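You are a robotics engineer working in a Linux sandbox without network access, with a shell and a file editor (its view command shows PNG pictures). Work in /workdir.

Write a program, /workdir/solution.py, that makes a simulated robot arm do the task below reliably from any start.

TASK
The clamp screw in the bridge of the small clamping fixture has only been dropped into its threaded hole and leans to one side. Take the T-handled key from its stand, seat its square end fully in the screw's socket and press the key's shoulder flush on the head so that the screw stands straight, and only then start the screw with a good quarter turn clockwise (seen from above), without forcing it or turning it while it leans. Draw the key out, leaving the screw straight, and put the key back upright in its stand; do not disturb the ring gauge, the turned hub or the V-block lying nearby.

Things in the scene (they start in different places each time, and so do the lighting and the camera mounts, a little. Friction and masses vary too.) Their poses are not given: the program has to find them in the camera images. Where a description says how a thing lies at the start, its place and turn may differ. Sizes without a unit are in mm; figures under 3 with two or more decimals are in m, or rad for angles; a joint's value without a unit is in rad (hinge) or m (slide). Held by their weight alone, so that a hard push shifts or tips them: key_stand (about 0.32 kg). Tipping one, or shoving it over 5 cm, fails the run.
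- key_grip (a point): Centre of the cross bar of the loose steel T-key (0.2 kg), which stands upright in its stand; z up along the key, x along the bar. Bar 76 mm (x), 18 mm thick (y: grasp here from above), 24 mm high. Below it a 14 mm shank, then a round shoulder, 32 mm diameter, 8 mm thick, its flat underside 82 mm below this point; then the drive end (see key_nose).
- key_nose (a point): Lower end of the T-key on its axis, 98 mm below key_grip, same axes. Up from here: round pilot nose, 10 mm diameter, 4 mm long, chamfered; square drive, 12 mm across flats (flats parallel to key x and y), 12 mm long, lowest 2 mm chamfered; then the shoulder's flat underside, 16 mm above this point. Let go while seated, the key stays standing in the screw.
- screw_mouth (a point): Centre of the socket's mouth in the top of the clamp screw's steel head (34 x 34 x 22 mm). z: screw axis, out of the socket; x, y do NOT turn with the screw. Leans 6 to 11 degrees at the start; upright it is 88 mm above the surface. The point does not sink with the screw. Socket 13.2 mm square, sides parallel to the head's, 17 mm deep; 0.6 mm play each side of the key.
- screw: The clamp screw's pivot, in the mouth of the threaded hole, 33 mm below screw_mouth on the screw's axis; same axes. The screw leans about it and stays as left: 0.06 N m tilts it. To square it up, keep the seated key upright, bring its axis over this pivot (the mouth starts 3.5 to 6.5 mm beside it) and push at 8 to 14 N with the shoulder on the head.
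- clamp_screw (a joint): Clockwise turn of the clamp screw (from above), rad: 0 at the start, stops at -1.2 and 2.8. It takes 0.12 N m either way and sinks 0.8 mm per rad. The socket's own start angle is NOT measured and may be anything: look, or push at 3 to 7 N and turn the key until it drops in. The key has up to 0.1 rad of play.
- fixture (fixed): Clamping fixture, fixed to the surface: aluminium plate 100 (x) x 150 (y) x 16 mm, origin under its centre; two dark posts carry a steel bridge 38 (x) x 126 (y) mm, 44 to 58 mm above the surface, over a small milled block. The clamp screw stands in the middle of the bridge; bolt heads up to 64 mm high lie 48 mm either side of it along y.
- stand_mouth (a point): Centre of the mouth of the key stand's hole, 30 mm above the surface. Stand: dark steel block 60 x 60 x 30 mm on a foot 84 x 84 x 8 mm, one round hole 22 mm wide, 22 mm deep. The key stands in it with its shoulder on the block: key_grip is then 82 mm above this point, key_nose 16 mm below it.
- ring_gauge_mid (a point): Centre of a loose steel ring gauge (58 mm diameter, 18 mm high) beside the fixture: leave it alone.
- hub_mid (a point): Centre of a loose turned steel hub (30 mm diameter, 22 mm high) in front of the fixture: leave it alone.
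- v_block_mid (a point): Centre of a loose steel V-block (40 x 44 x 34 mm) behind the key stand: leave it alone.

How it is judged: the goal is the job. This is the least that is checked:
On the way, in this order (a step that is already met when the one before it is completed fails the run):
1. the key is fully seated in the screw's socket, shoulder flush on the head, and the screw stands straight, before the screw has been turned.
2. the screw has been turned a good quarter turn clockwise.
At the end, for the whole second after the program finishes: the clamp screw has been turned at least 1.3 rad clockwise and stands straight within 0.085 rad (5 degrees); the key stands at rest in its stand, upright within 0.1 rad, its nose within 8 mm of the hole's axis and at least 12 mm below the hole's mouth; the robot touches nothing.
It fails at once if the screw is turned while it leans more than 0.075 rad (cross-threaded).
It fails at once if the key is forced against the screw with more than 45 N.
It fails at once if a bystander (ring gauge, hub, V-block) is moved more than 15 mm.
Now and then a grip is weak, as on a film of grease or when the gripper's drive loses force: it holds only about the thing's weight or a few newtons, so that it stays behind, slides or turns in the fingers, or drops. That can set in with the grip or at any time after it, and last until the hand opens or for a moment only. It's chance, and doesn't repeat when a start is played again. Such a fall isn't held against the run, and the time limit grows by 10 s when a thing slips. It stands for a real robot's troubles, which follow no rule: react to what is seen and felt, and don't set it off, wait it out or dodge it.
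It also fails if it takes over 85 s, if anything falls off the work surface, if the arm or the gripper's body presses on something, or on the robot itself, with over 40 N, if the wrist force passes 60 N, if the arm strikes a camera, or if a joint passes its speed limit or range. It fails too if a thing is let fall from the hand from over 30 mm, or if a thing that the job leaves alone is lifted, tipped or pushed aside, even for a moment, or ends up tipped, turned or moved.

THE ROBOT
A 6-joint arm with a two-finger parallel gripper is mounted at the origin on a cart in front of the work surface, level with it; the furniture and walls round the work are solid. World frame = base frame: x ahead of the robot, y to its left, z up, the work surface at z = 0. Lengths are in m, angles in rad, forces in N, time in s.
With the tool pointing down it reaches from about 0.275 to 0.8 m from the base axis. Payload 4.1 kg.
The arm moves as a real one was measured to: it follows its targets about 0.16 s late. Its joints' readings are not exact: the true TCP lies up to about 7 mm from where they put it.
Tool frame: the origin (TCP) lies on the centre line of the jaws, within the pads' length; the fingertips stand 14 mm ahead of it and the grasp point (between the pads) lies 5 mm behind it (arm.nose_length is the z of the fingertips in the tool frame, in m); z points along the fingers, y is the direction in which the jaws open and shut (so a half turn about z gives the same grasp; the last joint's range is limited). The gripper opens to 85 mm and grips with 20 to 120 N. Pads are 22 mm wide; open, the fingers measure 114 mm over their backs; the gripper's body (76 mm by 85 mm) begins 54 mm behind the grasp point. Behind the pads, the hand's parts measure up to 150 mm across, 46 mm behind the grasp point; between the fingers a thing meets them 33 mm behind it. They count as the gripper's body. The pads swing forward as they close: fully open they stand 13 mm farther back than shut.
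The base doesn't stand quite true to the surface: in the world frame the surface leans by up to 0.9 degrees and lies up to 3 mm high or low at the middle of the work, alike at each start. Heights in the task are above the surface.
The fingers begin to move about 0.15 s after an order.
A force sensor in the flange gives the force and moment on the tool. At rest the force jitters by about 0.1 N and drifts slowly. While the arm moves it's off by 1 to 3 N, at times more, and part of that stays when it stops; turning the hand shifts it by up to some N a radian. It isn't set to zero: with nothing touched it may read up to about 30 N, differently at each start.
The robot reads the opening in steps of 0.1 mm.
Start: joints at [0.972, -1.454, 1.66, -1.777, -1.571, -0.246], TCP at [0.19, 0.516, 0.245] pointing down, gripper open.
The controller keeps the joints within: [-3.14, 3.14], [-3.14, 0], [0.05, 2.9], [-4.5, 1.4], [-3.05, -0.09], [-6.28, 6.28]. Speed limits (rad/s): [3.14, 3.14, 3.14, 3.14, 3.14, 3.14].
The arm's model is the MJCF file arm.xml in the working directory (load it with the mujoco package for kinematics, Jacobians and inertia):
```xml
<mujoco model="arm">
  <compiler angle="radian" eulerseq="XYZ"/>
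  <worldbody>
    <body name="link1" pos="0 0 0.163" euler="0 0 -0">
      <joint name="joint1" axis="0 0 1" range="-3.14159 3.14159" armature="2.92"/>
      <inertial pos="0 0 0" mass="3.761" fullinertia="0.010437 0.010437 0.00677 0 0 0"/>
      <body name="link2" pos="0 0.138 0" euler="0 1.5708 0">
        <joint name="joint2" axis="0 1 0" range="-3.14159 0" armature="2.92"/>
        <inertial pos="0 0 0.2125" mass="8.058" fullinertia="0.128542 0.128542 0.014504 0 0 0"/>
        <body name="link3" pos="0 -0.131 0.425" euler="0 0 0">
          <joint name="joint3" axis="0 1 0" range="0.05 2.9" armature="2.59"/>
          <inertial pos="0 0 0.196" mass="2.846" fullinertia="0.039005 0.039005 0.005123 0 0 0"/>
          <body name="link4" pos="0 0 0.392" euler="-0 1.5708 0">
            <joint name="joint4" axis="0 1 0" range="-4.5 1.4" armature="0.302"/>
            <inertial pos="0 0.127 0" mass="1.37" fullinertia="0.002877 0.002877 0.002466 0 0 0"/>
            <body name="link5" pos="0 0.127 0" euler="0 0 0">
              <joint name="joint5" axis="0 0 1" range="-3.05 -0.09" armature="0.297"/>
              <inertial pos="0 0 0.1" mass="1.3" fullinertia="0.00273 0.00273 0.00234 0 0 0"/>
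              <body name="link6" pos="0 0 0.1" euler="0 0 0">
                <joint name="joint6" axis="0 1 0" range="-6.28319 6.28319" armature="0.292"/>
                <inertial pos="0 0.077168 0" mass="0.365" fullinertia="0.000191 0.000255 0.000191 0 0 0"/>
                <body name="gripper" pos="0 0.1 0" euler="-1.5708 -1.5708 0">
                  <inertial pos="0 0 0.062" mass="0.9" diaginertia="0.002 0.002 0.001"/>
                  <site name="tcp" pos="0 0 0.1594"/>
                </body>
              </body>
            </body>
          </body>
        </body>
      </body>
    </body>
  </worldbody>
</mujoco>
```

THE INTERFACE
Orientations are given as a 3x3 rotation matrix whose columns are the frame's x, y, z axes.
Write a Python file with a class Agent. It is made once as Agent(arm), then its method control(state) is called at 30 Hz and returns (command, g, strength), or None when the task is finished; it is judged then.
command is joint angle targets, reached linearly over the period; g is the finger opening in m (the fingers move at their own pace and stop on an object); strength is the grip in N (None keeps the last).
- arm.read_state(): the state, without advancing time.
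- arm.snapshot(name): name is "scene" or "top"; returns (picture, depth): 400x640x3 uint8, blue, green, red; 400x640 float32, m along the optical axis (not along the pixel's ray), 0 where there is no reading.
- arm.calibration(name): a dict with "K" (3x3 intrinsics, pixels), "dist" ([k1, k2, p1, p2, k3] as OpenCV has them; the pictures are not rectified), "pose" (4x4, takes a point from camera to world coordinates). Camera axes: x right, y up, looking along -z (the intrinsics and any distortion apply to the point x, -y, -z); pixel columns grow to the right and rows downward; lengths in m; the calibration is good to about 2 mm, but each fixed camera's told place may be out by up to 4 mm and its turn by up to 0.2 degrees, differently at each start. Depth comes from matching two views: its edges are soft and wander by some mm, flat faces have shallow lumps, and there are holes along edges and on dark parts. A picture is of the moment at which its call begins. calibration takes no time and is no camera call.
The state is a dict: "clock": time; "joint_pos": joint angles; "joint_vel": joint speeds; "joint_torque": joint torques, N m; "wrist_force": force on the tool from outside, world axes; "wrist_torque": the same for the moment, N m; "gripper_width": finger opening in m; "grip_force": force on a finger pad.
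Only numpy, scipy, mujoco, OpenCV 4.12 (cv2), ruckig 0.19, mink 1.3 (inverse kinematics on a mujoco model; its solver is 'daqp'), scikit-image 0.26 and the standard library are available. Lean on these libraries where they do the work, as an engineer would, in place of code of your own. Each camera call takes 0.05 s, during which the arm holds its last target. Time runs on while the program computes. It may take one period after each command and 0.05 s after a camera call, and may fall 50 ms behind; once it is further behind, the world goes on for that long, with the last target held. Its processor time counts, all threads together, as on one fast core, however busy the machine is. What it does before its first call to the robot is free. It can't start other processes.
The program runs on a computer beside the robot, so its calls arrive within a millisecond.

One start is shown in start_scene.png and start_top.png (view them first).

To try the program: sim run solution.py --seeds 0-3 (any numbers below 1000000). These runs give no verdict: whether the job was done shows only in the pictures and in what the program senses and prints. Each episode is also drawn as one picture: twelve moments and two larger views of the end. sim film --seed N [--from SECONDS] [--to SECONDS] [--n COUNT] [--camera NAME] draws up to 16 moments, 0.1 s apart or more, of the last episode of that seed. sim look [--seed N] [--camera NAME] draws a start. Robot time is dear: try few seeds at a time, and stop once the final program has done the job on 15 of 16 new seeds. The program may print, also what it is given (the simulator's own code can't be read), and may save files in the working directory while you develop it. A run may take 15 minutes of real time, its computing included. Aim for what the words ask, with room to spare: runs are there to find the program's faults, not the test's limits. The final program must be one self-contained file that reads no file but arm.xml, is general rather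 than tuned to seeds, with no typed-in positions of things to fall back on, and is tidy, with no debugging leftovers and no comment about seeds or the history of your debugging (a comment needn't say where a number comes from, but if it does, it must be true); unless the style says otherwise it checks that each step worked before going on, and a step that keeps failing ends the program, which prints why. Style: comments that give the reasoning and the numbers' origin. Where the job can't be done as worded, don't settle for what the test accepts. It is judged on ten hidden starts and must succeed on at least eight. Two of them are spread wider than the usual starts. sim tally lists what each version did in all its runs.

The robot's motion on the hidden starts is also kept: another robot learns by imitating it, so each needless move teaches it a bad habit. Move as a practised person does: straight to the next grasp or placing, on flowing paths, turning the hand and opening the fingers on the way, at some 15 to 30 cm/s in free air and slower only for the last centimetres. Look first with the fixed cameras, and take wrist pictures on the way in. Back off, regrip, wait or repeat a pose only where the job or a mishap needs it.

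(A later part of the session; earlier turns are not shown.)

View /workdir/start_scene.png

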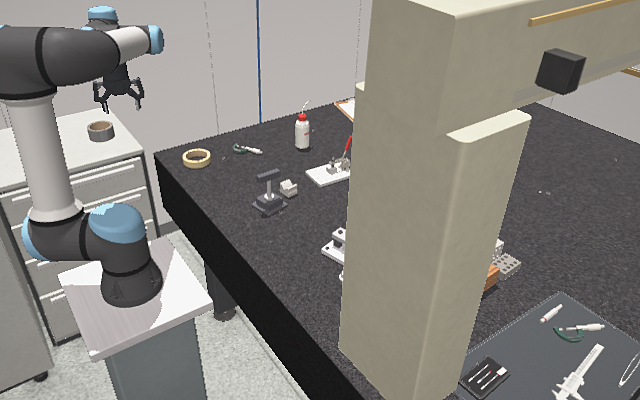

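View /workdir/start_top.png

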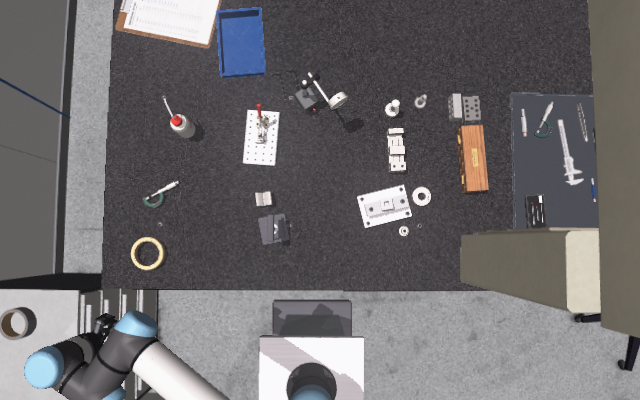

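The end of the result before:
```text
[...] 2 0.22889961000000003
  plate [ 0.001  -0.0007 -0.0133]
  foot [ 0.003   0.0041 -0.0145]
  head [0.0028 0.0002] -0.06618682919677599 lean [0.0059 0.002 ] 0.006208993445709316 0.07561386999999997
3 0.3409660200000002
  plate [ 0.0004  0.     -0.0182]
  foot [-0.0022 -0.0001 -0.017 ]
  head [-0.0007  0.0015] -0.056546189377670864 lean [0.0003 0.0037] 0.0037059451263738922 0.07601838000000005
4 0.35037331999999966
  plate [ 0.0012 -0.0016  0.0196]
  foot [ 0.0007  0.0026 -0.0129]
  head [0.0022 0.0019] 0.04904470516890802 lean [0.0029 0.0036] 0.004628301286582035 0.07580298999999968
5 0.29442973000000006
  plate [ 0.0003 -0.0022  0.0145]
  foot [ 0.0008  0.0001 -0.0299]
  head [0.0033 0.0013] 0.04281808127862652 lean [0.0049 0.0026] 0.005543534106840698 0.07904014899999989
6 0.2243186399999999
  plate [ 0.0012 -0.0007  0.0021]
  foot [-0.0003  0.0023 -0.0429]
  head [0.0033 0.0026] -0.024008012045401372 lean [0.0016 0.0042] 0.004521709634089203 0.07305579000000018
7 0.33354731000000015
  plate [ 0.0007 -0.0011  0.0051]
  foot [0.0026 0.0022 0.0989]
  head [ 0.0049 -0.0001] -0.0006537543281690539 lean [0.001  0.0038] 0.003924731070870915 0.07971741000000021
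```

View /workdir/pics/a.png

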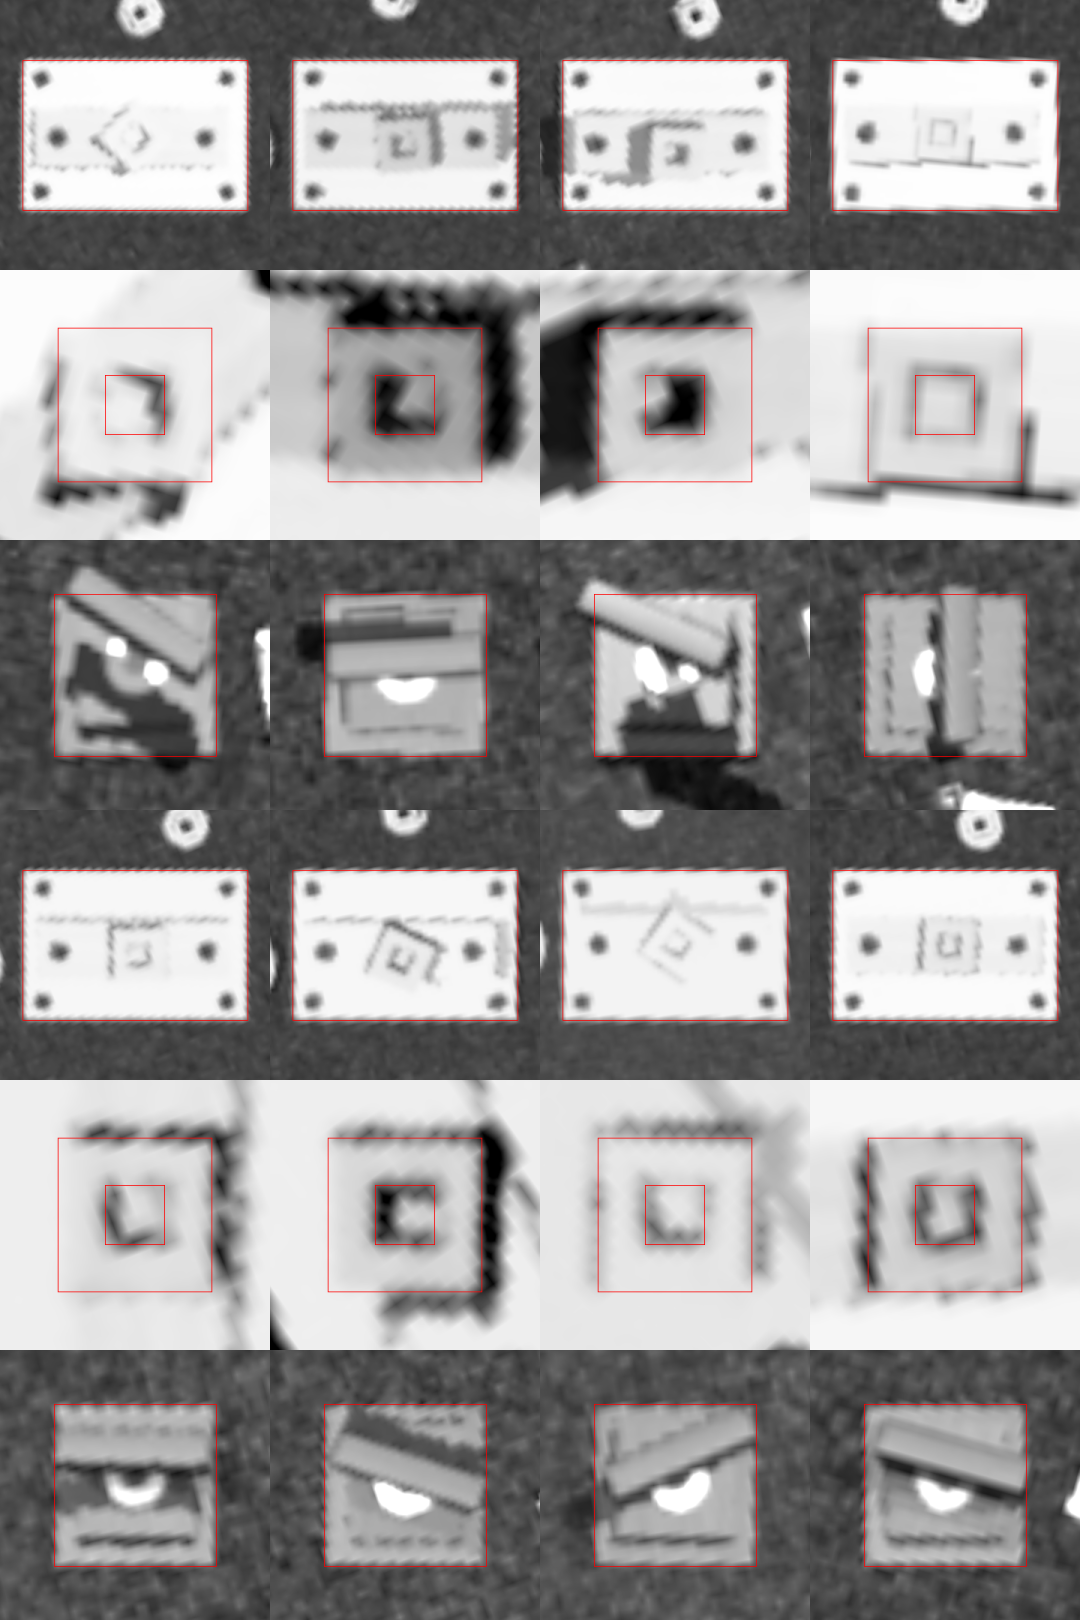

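```bash
cd /workdir; cat > kin.py <<'E'

from scipy.spatial.transform import Rotation
DT=1/30
class Kinematics:
    def __init__(self):
        self.model = mujoco.MjModel.from_xml_path("arm.xml")
        self.data = mujoco.MjData(self.model)
    def forward(self, q):
        self.data.qpos[:] = q
        mujoco.mj_kinematics(self.model, self.data)
        return self.data.site_xpos[0].copy(), self.data.site_xmat[0].reshape(3, 3).copy()
    def pose(self, q):
        p, R = self.forward(q)
        return np.r_[p, np.arctan2(R[1, 0], R[0, 0])]
    def inverse(self, pose, q):
        goal = Rotation.from_euler("xz", [np.pi, pose[3]]).as_matrix()
        J = np.zeros((6, 6))
        for _ in range(3):
            p, R = self.forward(q)
            mujoco.mj_comPos(self.model, self.data)
            mujoco.mj_jacSite(self.model, self.data, J[:3], J[3:], 0)
            q = q + np.linalg.solve(J, np.r_[pose[:3] - p, Rotation.from_matrix(goal @ R.T).as_rotvec()])
        return q
E
cat > e1b.py <<'E'
import pickle
class Agent:
    def __init__(s,arm):
        s.arm=arm;s.kin=Kinematics();s.gen=None;s.log=[];s.pics={};s.tag='';s.g=.085;s.f=80
    def control(s,st):
        s.st=st
        if s.gen is None:
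            s.q=st['joint_pos'].copy();s.cmd=s.kin.pose(s.q);s.gen=s.run()
        try: next(s.gen)
        except StopIteration:
            pickle.dump((s.log,s.pics,s.info),open('data/e_%d.pkl'%(s.info['key'][1]*1000),'wb'));return None
        s.q=s.kin.inverse(s.cmd,s.q)
        s.log.append(dict(st,cmd=s.cmd.copy(),q=s.q.copy(),pose=s.kin.pose(st['joint_pos']),tag=s.tag))
        return s.q,s.g,s.f
    def look(s,n,k=2):
        s.pics[n]={c:dict(cal=s.arm.calibration(c),shots=[s.arm.snapshot(c) for _ in range(k)]) for c in('top','scene')}
        s.pics[n]['q']=s.arm.read_state()['joint_pos']
    def wait(s,t):
        for _ in range(round(t/DT)): yield
    def move(s,g,T):
        a=s.cmd.copy();n=round(T/DT)
        for i in range(1,n+1):
            t=i/n;s.cmd=a+(np.array(g)-a)*t**3*(10-15*t+6*t*t);yield
    def run(s):
        s.look('start',4)
        V=View(**s.pics['start']['top']);H,area,pl=height_map(V)
        k=find_key(V,H,area)[0][0];x=find_fixture(V,H,area)[0][0]
        x[:3]=fit_outline(V,x[:3],.016,(.15,.1));k[[0,1,3]]=fit_outline(V,k[[0,1,3]],.008,(.084,.084))
        c,a=fit_head(V,x[3:6],.087,x[:2]);s.info=dict(key=k,fix=x,mouth=c,a=a);print(s.info,s.cmd)
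        yaw=s.cmd[3]+wrap(k[2]-s.cmd[3],np.pi)
        s.tag='go';s.g=.05
        yield from s.move([*k[:2],.16,yaw],2);yield from s.wait(.6);s.look('hover')
        s.tag='down';yield from s.move([*k[:2],.108,yaw],1);yield from s.wait(1);s.look('around')
        s.tag='close'
        for g in np.linspace(.05,.01,60): s.g=g;yield
        s.g=0;yield from s.wait(1);s.look('closed')
        s.tag='lift';yield from s.move([*k[:2],.21,yaw],1.2);yield from s.wait(1.5);s.look('lifted')
        s.tag='rot';yield from s.move([*k[:2],.21,yaw+1.57],2);yield from s.wait(1);s.look('r90')
        yield from s.move([*k[:2],.21,yaw+3.14],2);yield from s.wait(1);s.look('r180')
        y2=yaw+wrap(a-yaw,np.pi/2)
        s.tag='over';yield from s.move([*c,.2,y2],3);yield from s.wait(1);s.look('over')
        f0=s.st['wrist_force'].copy();s.tag='touch'
        while s.st['wrist_force'][2]-f0[2]<4 and s.cmd[2]>.16:
            s.cmd[2]-=.003*DT;yield
        s.tag='hold';yield from s.wait(1.5);s.look('touch')
        s.tag='up';yield from s.move(s.cmd+[0,0,.003,0],2)
        yield from s.move([*c,.21,y2],1)
        s.tag='back';yield from s.move([*k[:2],.21,yaw],2);yield from s.move([*k[:2],.13,yaw],1);yield from s.wait(.6)
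        f0=s.st['wrist_force'].copy();s.tag='put'
        while s.st['wrist_force'][2]-f0[2]<4 and s.cmd[2]>.10:
            s.cmd[2]-=.006*DT;yield
        yield from s.wait(1);s.tag='open';s.g=.05;yield from s.wait(1)
        yield from s.move([*k[:2],.17,yaw],1)
E
cat vis.py kin.py e1b.py > e1.py; sim run e1.py --seeds 0-3; ls data pics
cat > plot.py <<'E'
import numpy as np,cv2
def plot(t,rows,tags,fn,W=1500,Hh=150):
    im=np.full((Hh*len(rows)+20,W,3),255,np.uint8);X=(70+(t-t[0])/(t[-1]-t[0])*(W-80))
    for s in np.arange(np.ceil(t[0]),t[-1]):
        x=int(np.interp(s,t,X));cv2.line(im,(x,0),(x,len(im)),(235,235,235));cv2.putText(im,'%d'%s,(x,len(im)-4),0,.4,(0,0,0))
    n=0
    for i in range(len(t)):
        if i==0 or tags[i]!=tags[i-1]:
            n+=1;cv2.line(im,(int(X[i]),0),(int(X[i]),len(im)),(150,150,150));cv2.putText(im,tags[i],(int(X[i]),12+12*(n%3)),0,.4,(0,0,0))
    for r,(nm,Y) in enumerate(rows):
        Y=np.array(Y).reshape(len(t),-1);lo,hi=Y.min(),Y.max()+1e-9;f=lambda y:r*Hh+Hh-5-(y-lo)/(hi-lo)*(Hh-10)
        cv2.line(im,(0,(r+1)*Hh),(W,(r+1)*Hh),(0,0,0))
        if lo<0<hi: cv2.line(im,(70,int(f(0))),(W,int(f(0))),(200,200,200))
        for txt,y in(('%.4g'%hi,14),(nm,Hh//2),('%.4g'%lo,Hh-4)): cv2.putText(im,txt,(2,r*Hh+y),0,.42,(0,0,0))
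        for j in range(Y.shape[1]): cv2.polylines(im,[np.c_[X,f(Y[:,j])].astype(np.int32)],False,[(0,0,220),(0,160,0),(220,0,0),(0,0,0)][j])
    cv2.imwrite(fn,im)
E
```

```text
seed 0: stopped at 44.79 s: the program stopped with an error, or used up its computing time (44.79 s, 0.39 s of it while the program computed)
  peaks (forces smoothed over 0.04 s; joint_speed as a share of its limit): {'wrist_N': 9.93, 'joint_speed': 0.59}
  printed:
    Traceback (most recent call last):
      File "/workdir/e1.py", line 211, in control
        try: next(s.gen)
             ~~~~^^^^^^^
    StopIteration
    
    During handling of the above exception, another exception occurred:
    
    Traceback (most recent call last):
      File "/workdir/e1.py", line 213, in control
        pickle.dump((s.log,s.pics,s.info),open('data/e_%d.pkl'%(s.info['key'][1]*1000),'wb'));return None
        ~~~~~~~~~~~^^^^^^^^^^^^^^^^^^^^^^^^^^^^^^^^^^^^^^^^^^^^^^^^^^^^^^^^^^^^^^^^^^^^^^^^^^
    OSError: [Errno 27] File too large
    {'key': array([ 4.35059979e-01,  3.28219246e-01,  2.66899833e+00,  1.66419825e-01,
            1.37953509e-03, -5.77675837e-04]), 'fix': array([ 4.93854090e-01, -9.09842340e-02,  1.08623267e+00,  4.92922717e-01,
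           -8.81111062e-02,  3.94150617e-01, -1.34739572e-03,  7.60272662e-04]), 'mouth': array([ 0.49502642, -0.08704521]), 'a': np.float64(0.31806754135860393)} [0.19001793 0.51611031 0.24529953 1.21801567]
seed 1: stopped at 44.76 s: the program stopped with an error, or used up its computing time (44.76 s, 0.42 s of it while the program computed)
  peaks (forces smoothed over 0.04 s; joint_speed as a share of its limit): {'wrist_N': 12.46, 'joint_speed': 0.46}
  printed:
    Traceback (most recent call last):
      File "/workdir/e1.py", line 211, in control
        try: next(s.gen)
             ~~~~^^^^^^^
    StopIteration
    
    During handling of the above exception, another exception occurred:
    
    Traceback (most recent call last):
      File "/workdir/e1.py", line 213, in control
        pickle.dump((s.log,s.pics,s.info),open('data/e_%d.pkl'%(s.info['key'][1]*1000),'wb'));return None
        ~~~~~~~~~~~^^^^^^^^^^^^^^^^^^^^^^^^^^^^^^^^^^^^^^^^^^^^^^^^^^^^^^^^^^^^^^^^^^^^^^^^^^
    OSError: [Errno 27] File too large
    {'key': array([ 4.82470190e-01,  9.16773533e-02,  3.09193764e+00, -7.26872539e-02,
           -7.45911689e-04,  4.18630963e-04]), 'fix': array([ 6.04825117e-01, -5.45548852e-02,  2.01617636e+00,  6.05488786e-01,
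           -5.00653637e-02,  2.03650946e+00, -5.45700024e-04, -4.38386209e-04]), 'mouth': array([ 0.60607535, -0.05084259]), 'a': np.float64(2.0862235827844504)} [0.19002023 0.51611368 0.24530534 1.21800367]
seed 2: stopped at 43.55 s: the program stopped with an error, or used up its computing time (43.55 s, 0.32 s of it while the program computed)
  peaks (forces smoothed over 0.04 s; joint_speed as a share of its limit): {'wrist_N': 10.9, 'joint_speed': 0.51}
  printed:
    Traceback (most recent call last):
      File "/workdir/e1.py", line 211, in control
        try: next(s.gen)
             ~~~~^^^^^^^
    StopIteration
    
    During handling of the above exception, another exception occurred:
    
    Traceback (most recent call last):
      File "/workdir/e1.py", line 213, in control
        pickle.dump((s.log,s.pics,s.info),open('data/e_%d.pkl'%(s.info['key'][1]*1000),'wb'));return None
        ~~~~~~~~~~~^^^^^^^^^^^^^^^^^^^^^^^^^^^^^^^^^^^^^^^^^^^^^^^^^^^^^^^^^^^^^^^^^^^^^^^^^^
    OSError: [Errno 27] File too large
    {'key': array([ 4.41943052e-01,  3.15730349e-01,  2.36442103e+00, -3.54432557e-01,
            2.62110691e-03, -4.78602972e-04]), 'fix': array([ 6.03068924e-01, -1.41739274e-01,  1.16180056e+00,  6.06127587e-01,
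           -1.39991425e-01,  1.18293237e+00,  1.50333887e-03, -7.02678490e-06]), 'mouth': array([ 0.60895469, -0.13976208]), 'a': np.float64(1.1167455432176139)} [0.19002023 0.51611368 0.24530534 1.21800367]
seed 3: stopped at 48.70 s: the program stopped with an error, or used up its computing time (48.7 s, 0.4 s of it while the program computed)
  peaks (forces smoothed over 0.04 s; joint_speed as a share of its limit): {'wrist_N': 13.01, 'joint_speed': 0.47}
  printed:
    Traceback (most recent call last):
      File "/workdir/e1.py", line 211, in control
        try: next(s.gen)
             ~~~~^^^^^^^
    StopIteration
    
    During handling of the above exception, another exception occurred:
    
    Traceback (most recent call last):
      File "/workdir/e1.py", line 213, in control
        pickle.dump((s.log,s.pics,s.info),open('data/e_%d.pkl'%(s.info['key'][1]*1000),'wb'));return None
        ~~~~~~~~~~~^^^^^^^^^^^^^^^^^^^^^^^^^^^^^^^^^^^^^^^^^^^^^^^^^^^^^^^^^^^^^^^^^^^^^^^^^^
    OSError: [Errno 27] File too large
    {'key': array([4.28733981e-01, 7.87232018e-02, 2.90792075e+00, 1.30237016e+00,
           2.59984583e-04, 6.61762368e-04]), 'fix': array([ 4.50309738e-01, -1.32583957e-01,  1.65315404e+00,  4.51322068e-01,
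           -1.30352996e-01,  1.70235974e+00,  9.09113630e-04,  3.99745661e-04]), 'mouth': array([ 0.45059609, -0.12888909]), 'a': np.float64(1.6458135547801809)} [0.19002023 0.51611368 0.24530534 1.21800367]
seed 0 drawn, picture: /workdir/pics/film_12_0.png
seed 1 drawn, picture: /workdir/pics/film_12_1.png
seed 2 drawn, picture: /workdir/pics/film_12_2.png
seed 3 drawn, picture: /workdir/pics/film_12_3.png
4 run
data:
e_315.pkl
e_328.pkl
e_78.pkl
e_91.pkl
s0.pkl
s1.pkl
s2.pkl
s3.pkl
s4.pkl
s5.pkl
s6.pkl
s7.pkl

pics:
a.png
all_scene.png
all_top.png
film_12_0.png
film_12_1.png
film_12_2.png
film_12_3.png
fx.png
ky.png
```

```bash
cd /workdir; ls -l data; cat > sal.py <<'E'
import pickle
for i,n in enumerate((328,91,315,78)):
    u=pickle._Unpickler(open(f'data/e_{n}.pkl','rb'))
    try:u.load()
    except Exception as e: pass
    m=list(u.memo.values());log=m[0]
    ps=[x for x in m if isinstance(x,dict) and 'top' in x and 'q' in x]
    pics=dict(zip('start hover around closed lifted r90 r180 over touch'.split(),ps));print(len(log),list(pics))
    pickle.dump((log,pics),open(f'data/e{i}.pkl','wb'))
E
python sal.py; cat > p1.py <<'E'
import pickle,sys;from plot import *
log=pickle.load(open(f'data/e{sys.argv[1]}.pkl','rb'))[0]
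G=lambda k:np.array([l[k] for l in log])
F=G('wrist_force');M=G('wrist_torque');F-=F[0];M-=M[0]
plot(G('clock'),[('z',G('pose')[:,2]),('err mm',np.clip(1000*(G('pose')-G('cmd'))[:,:3],-1,1)),('Fxy',F[:,:2]),('Fz',F[:,2]),('Mxy',M[:,:2]),('Mz',M[:,2]),('w',G('gripper_width')),('gf',G('grip_force'))],G('tag'),f'pics/p{sys.argv[1]}.png')
E
python p1.py 0; python p1.py 3
```

View /workdir/pics/p0.png

View /workdir/pics/p3.png

View /workdir/pics/film_12_3.png

```text
total 374176
-rw-r--r-- 1 agent agent 67108864 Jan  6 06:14 e_315.pkl
-rw-r--r-- 1 agent agent 67108864 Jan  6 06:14 e_328.pkl
-rw-r--r-- 1 agent agent 67108864 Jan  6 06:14 e_78.pkl
-rw-r--r-- 1 agent agent 67108864 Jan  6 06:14 e_91.pkl
-rw-r--r-- 1 agent agent 14338207 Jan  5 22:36 s0.pkl
-rw-r--r-- 1 agent agent 14338207 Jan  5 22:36 s1.pkl
-rw-r--r-- 1 agent agent 14338207 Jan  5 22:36 s2.pkl
-rw-r--r-- 1 agent agent 14338207 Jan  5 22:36 s3.pkl
-rw-r--r-- 1 agent agent 14338207 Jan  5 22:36 s4.pkl
-rw-r--r-- 1 agent agent 14338207 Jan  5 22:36 s5.pkl
-rw-r--r-- 1 agent agent 14338207 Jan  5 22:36 s6.pkl
-rw-r--r-- 1 agent agent 14338207 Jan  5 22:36 s7.pkl
1272 ['start', 'hover', 'around', 'closed', 'lifted', 'r90', 'r180', 'over']
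1270 ['start', 'hover', 'around', 'closed', 'lifted', 'r90', 'r180', 'over']
1237 ['start', 'hover', 'around', 'closed', 'lifted', 'r90', 'r180', 'over']
1389 ['start', 'hover', 'around', 'closed', 'lifted', 'r90', 'r180', 'over']
```

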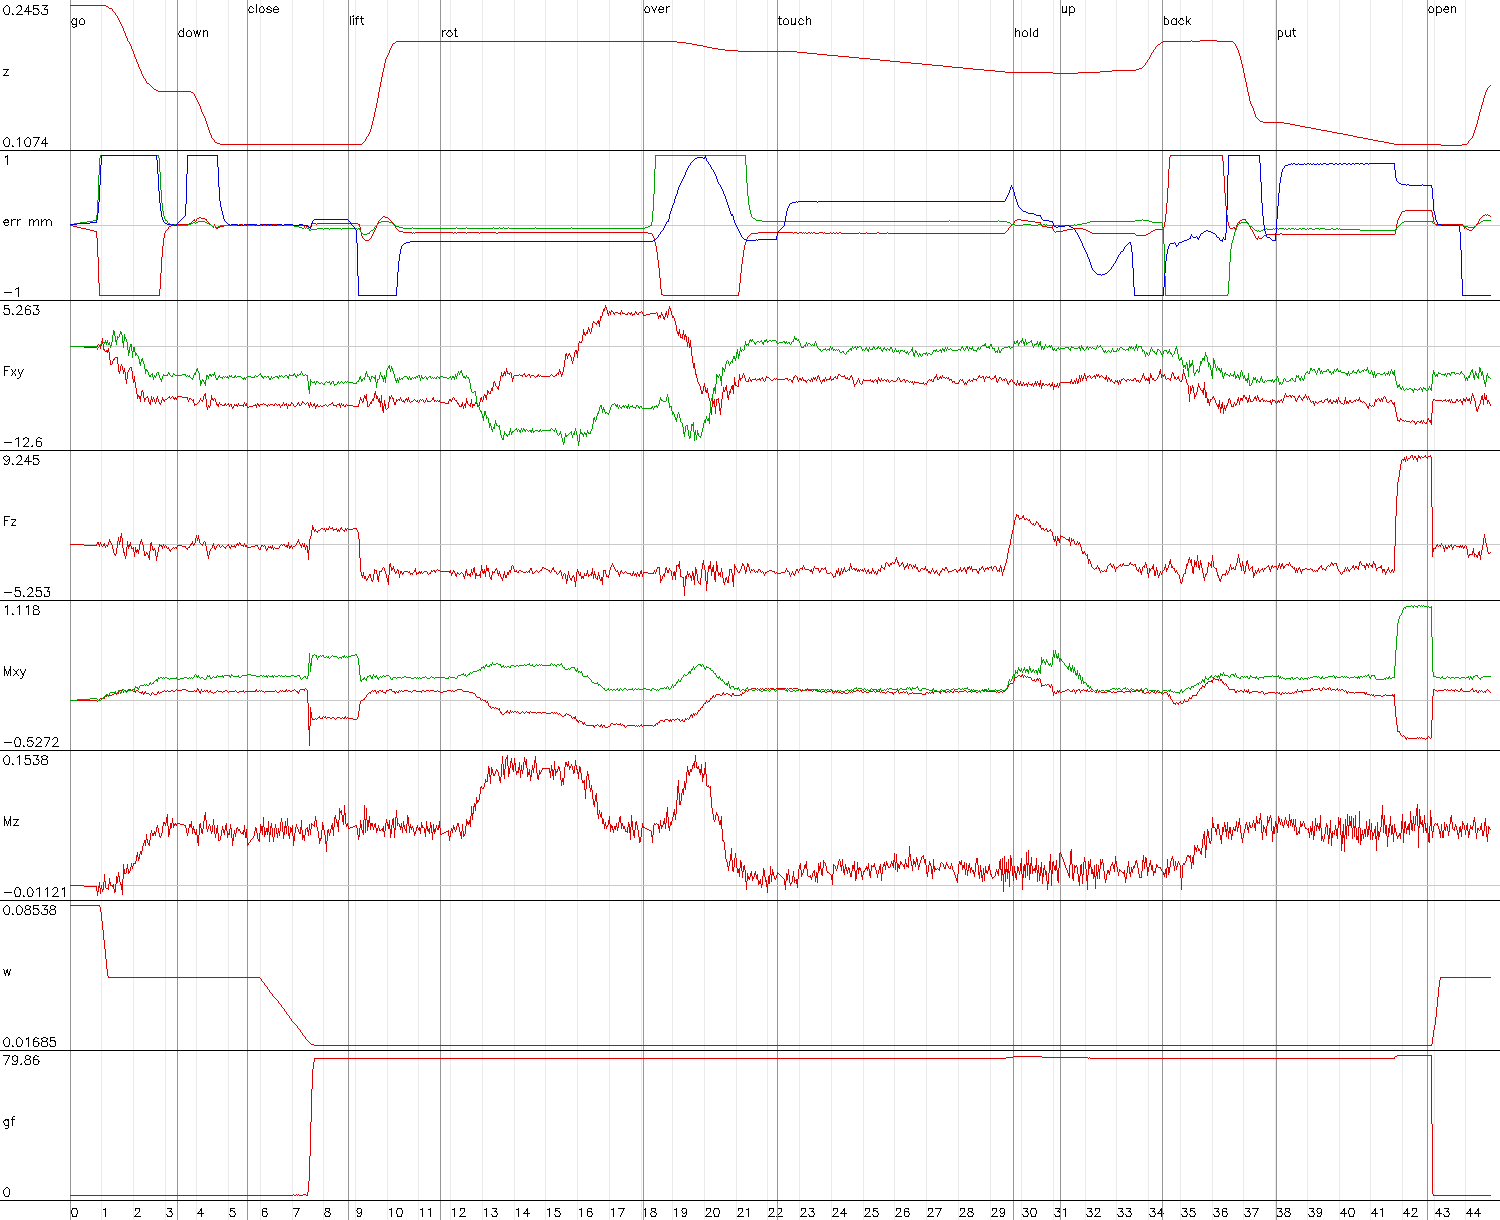

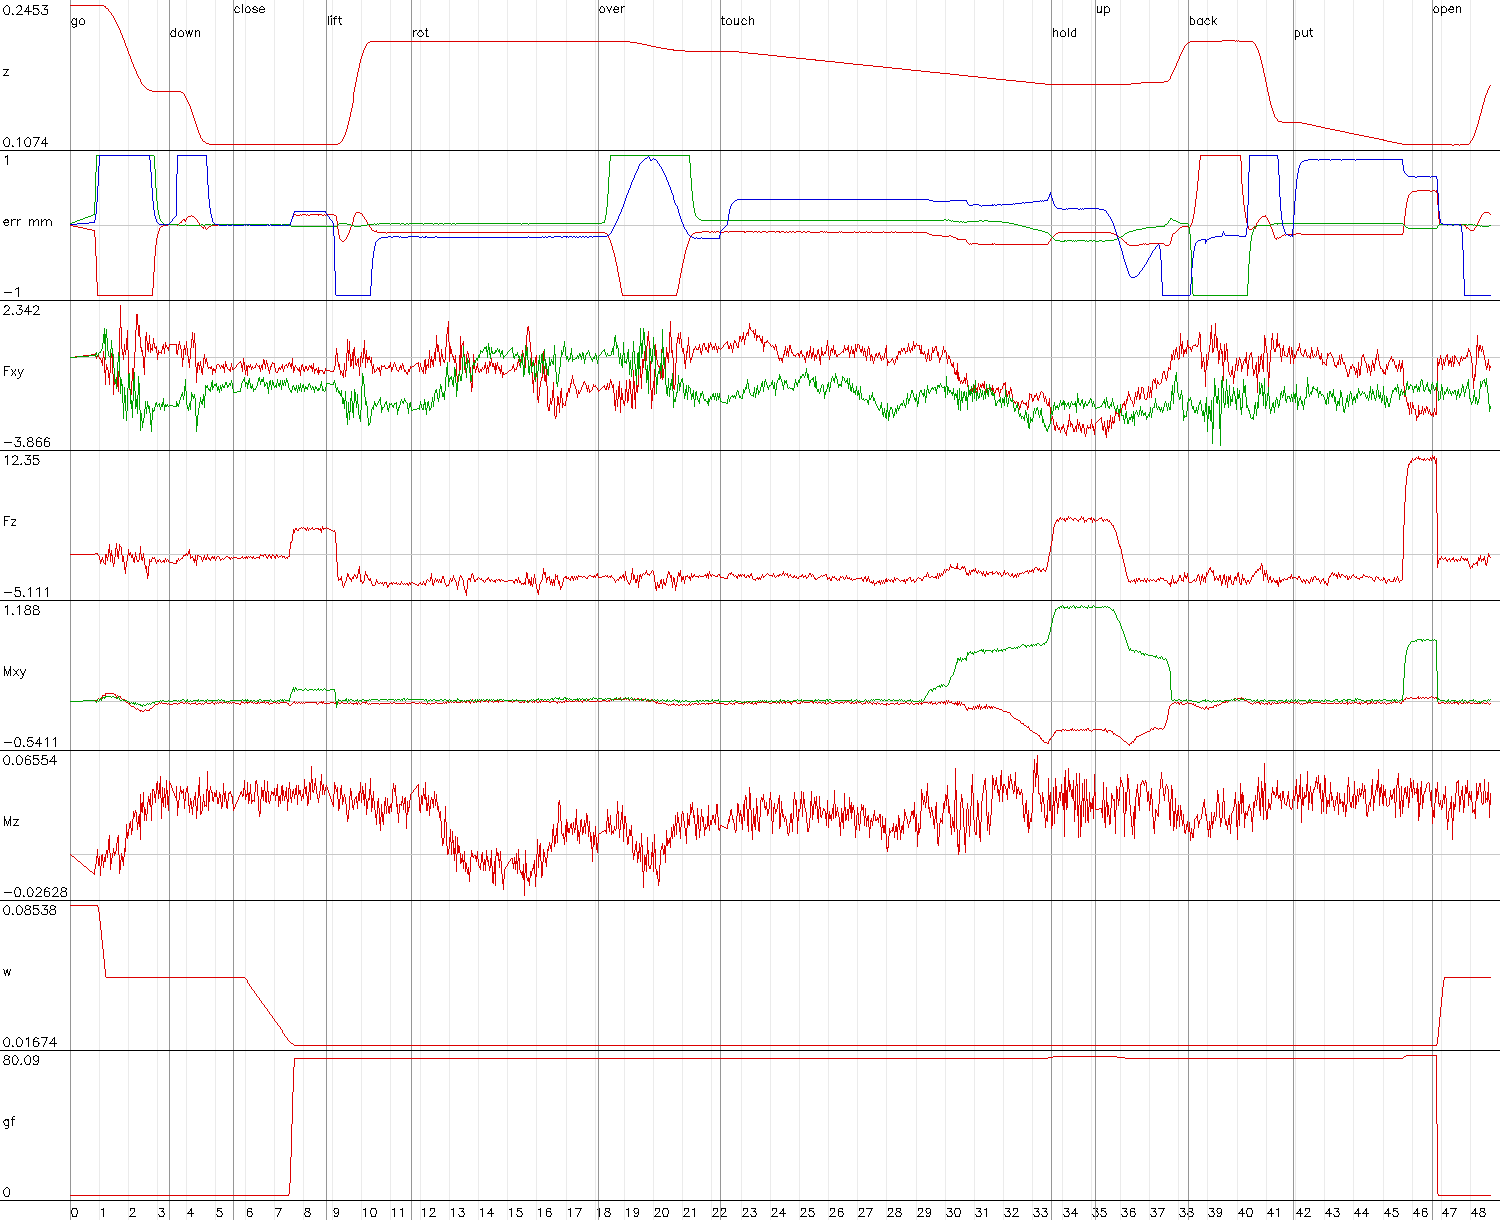

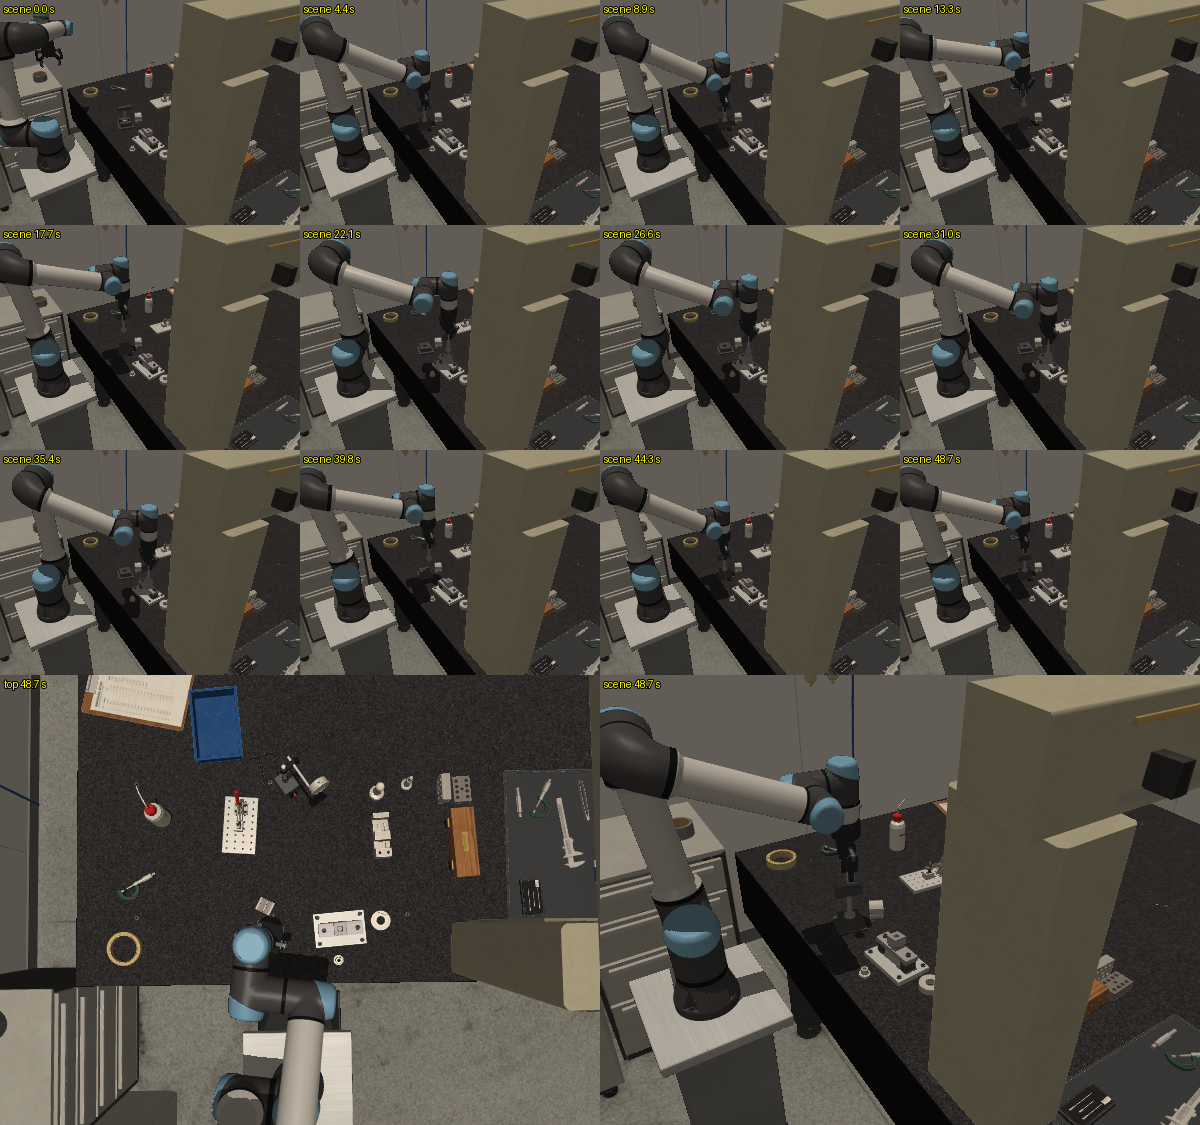

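```bash
cd /workdir; rm data/e_*.pkl; cat > v5.py <<'E'
from e1 import *
np.set_printoptions(precision=4,suppress=True,linewidth=170)
K=Kinematics();T=[]
for i in range(4):
    log,pics=pickle.load(open(f'data/e{i}.pkl','rb'))
    G=lambda k:np.array([l[k] for l in log]);tag=G('tag')
    print(i,'hold z',G('pose')[tag=='hold'][[0,-1],2],'put',G('pose')[tag=='put'][-1,2])
    row=[]
    for n in('around','closed','lifted','r90','r180'):
        V=View(**pics[n]['scene']);u,v=map(int,V.project(K.pose(pics[n]['q'])[:3]))
        im=np.clip(pics[n]['scene']['shots'][0][0]*1.8,0,255).astype(np.uint8)
        row.append(cv2.resize(im[v-45:v+40,u-25:u+25],None,fx=4,fy=4,interpolation=cv2.INTER_NEAREST))
    d=V.depth[v-45:v+40,u-25:u+25];row.append(cv2.resize(cv2.applyColorMap(np.clip(np.nan_to_num(d-np.nanmin(d))*500,0,255).astype(np.uint8),cv2.COLORMAP_TURBO),None,fx=4,fy=4,interpolation=cv2.INTER_NEAREST))
    n='around';V=View(**pics[n]['top']);u,v=map(int,V.project(K.pose(pics[n]['q'])[:3]))
    row.append(cv2.resize(pics[n]['top']['shots'][0][0][v-35:v+50,u-55:u+30],None,fx=4,fy=4,interpolation=cv2.INTER_NEAREST))
    T.append(np.hstack(row))
    def ext(sel):
        out=[]
        for q,tq in zip(G('joint_pos')[sel],G('joint_torque')[sel]):
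            K.data.qpos[:]=q;mujoco.mj_forward(K.model,K.data);out.append(tq-K.data.qfrc_bias)
        return np.array(out)
    for tg in('down','lift','rot','over','hold','put'):
        s=np.nonzero(tag==tg)[0][-12:];e=ext(s);d=(G('q')-G('joint_pos'))[s]*1000
        if i in(0,3):print(tg,'tau',e.mean(0),e.std(0),'\n    dq',d.mean(0),d.std(0),'M',G('wrist_torque')[s].mean(0),G('wrist_torque')[s].std(0))
cv2.imwrite('pics/a.png',np.vstack(T))
E
python v5.py; python p1.py 1; python p1.py 2
```

View /workdir/pics/a.png

```text
0 hold z [0.1788 0.1783] put 0.10797133218330762
down tau [-0.206   0.0175 -0.0091  0.0048  0.0072 -0.0084] [0.0352 0.0351 0.0195 0.0319 0.039  0.0333] 
    dq [ 0.003  -0.0011  0.0006 -0.0014  0.0013  0.0003] [0.     0.006  0.     0.0059 0.     0.    ] M [ 0.3744 -0.0722 -0.0575] [0.0059 0.0064 0.004 ]
lift tau [-0.2249 -1.3194 -1.2149 -0.2581 -0.021  -0.0079] [0.0251 0.0314 0.0343 0.0303 0.0342 0.0207] 
    dq [ 0.003  -0.2207 -0.2032 -0.215  -0.0037  0.0003] [0.     0.0045 0.     0.     0.0059 0.    ] M [ 0.3801 -0.0904 -0.0544] [0.006  0.0068 0.0058]
rot tau [-0.2078 -1.3099 -1.214  -0.2574 -0.0069 -0.0116] [0.0239 0.0364 0.0343 0.0331 0.0255 0.0318] 
    dq [ 0.0021 -0.2199 -0.2003 -0.2103  0.002  -0.0016] [0.     0.     0.     0.     0.0057 0.0059] M [-0.0279 -0.2287 -0.0556] [0.0059 0.0058 0.0092]
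over tau [-0.1126 -1.1066 -1.2277 -0.2534 -0.0137  0.0056] [0.0319 0.0332 0.0286 0.0441 0.0317 0.0328] 
    dq [ 0.0023 -0.2013 -0.1993 -0.2124  0.0011  0.0021] [0. 0. 0. 0. 0. 0.] M [ 0.4054 -0.2404 -0.1126] [0.0035 0.0061 0.0077]
hold tau [-0.0537  0.4733 -0.1224 -0.2676  0.1338 -0.0012] [0.069  0.2186 0.2468 0.0816 0.0722 0.0287] 
    dq [ 0.0103  0.0716 -0.007  -0.2106  0.1131  0.0021] [0.0075 0.0325 0.0375 0.0589 0.0442 0.    ] M [ 0.3957  0.1274 -0.1027] [0.0432 0.0637 0.0133]
put tau [-0.2621  4.6359  2.323  -0.0737  0.1934 -0.001 ] [0.0283 0.0293 0.0319 0.02   0.0312 0.0301] 
    dq [-0.009   0.7682  0.3947 -0.0467  0.1573  0.0013] [0.     0.     0.     0.0033 0.     0.0033] M [-0.1744  0.7518 -0.049 ] [0.0067 0.0084 0.0129]
1 hold z [0.1793 0.1791] put 0.10769935664530778
2 hold z [0.1809 0.1806] put 0.11089040968191793
3 hold z [0.167  0.1668] put 0.10808674980738123
down tau [-0.1399  0.0872 -0.0733 -0.0072  0.0076 -0.0193] [0.028  0.0357 0.0208 0.0312 0.0219 0.038 ] 
    dq [-0.0027 -0.0001  0.0008 -0.0027 -0.0047 -0.0031] [0.     0.     0.     0.0045 0.     0.    ] M [-0.0188 -0.0673  0.007 ] [0.0059 0.0068 0.0051]
lift tau [-0.12   -0.8588 -1.1409 -0.2592 -0.0029  0.0056] [0.0249 0.03   0.0235 0.0367 0.0281 0.046 ] 
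    dq [-0.0027 -0.1623 -0.1829 -0.1959 -0.0007 -0.0031] [0.     0.006  0.     0.0052 0.0057 0.    ] M [-0.0254 -0.0486  0.0026] [0.0044 0.007  0.0057]
rot tau [-0.1206 -0.8422 -1.1483 -0.2381 -0.0088 -0.0097] [0.0254 0.0255 0.0312 0.0259 0.0201 0.0307] 
    dq [-0.0009 -0.1586 -0.1837 -0.192   0.      0.0006] [0.     0.0052 0.     0.     0.     0.0045] M [ 0.0035 -0.0428 -0.0175] [0.0062 0.0076 0.0092]
over tau [-0.0992 -0.9257 -1.1399 -0.2389  0.009   0.0092] [0.0328 0.0289 0.0275 0.0238 0.0253 0.0392] 
    dq [-0.0008 -0.1767 -0.1871 -0.2016  0.0056  0.0036] [0.0059 0.     0.     0.     0.0033 0.0033] M [-0.0253 -0.0677 -0.0073] [0.0045 0.0092 0.0054]
hold tau [ 0.62    2.2642  1.1206 -0.302   0.92    0.0086] [0.027  0.0327 0.028  0.0274 0.0393 0.0251] 
    dq [ 0.1182  0.3585  0.2    -0.237   0.7506  0.0046] [0.0057 0.     0.0033 0.     0.     0.    ] M [-0.3529  1.0909  0.0036] [0.0078 0.0101 0.0114]
put tau [-0.4149  5.1456  4.1133  0.5271  0.0298  0.0175] [0.0238 0.0264 0.031  0.0243 0.0274 0.0319] 
    dq [-0.0447  0.8438  0.6977  0.4434  0.0263 -0.0031] [0.006  0.0033 0.0045 0.     0.0059 0.    ] M [0.0424 0.6825 0.0119] [0.0069 0.0062 0.0052]
```

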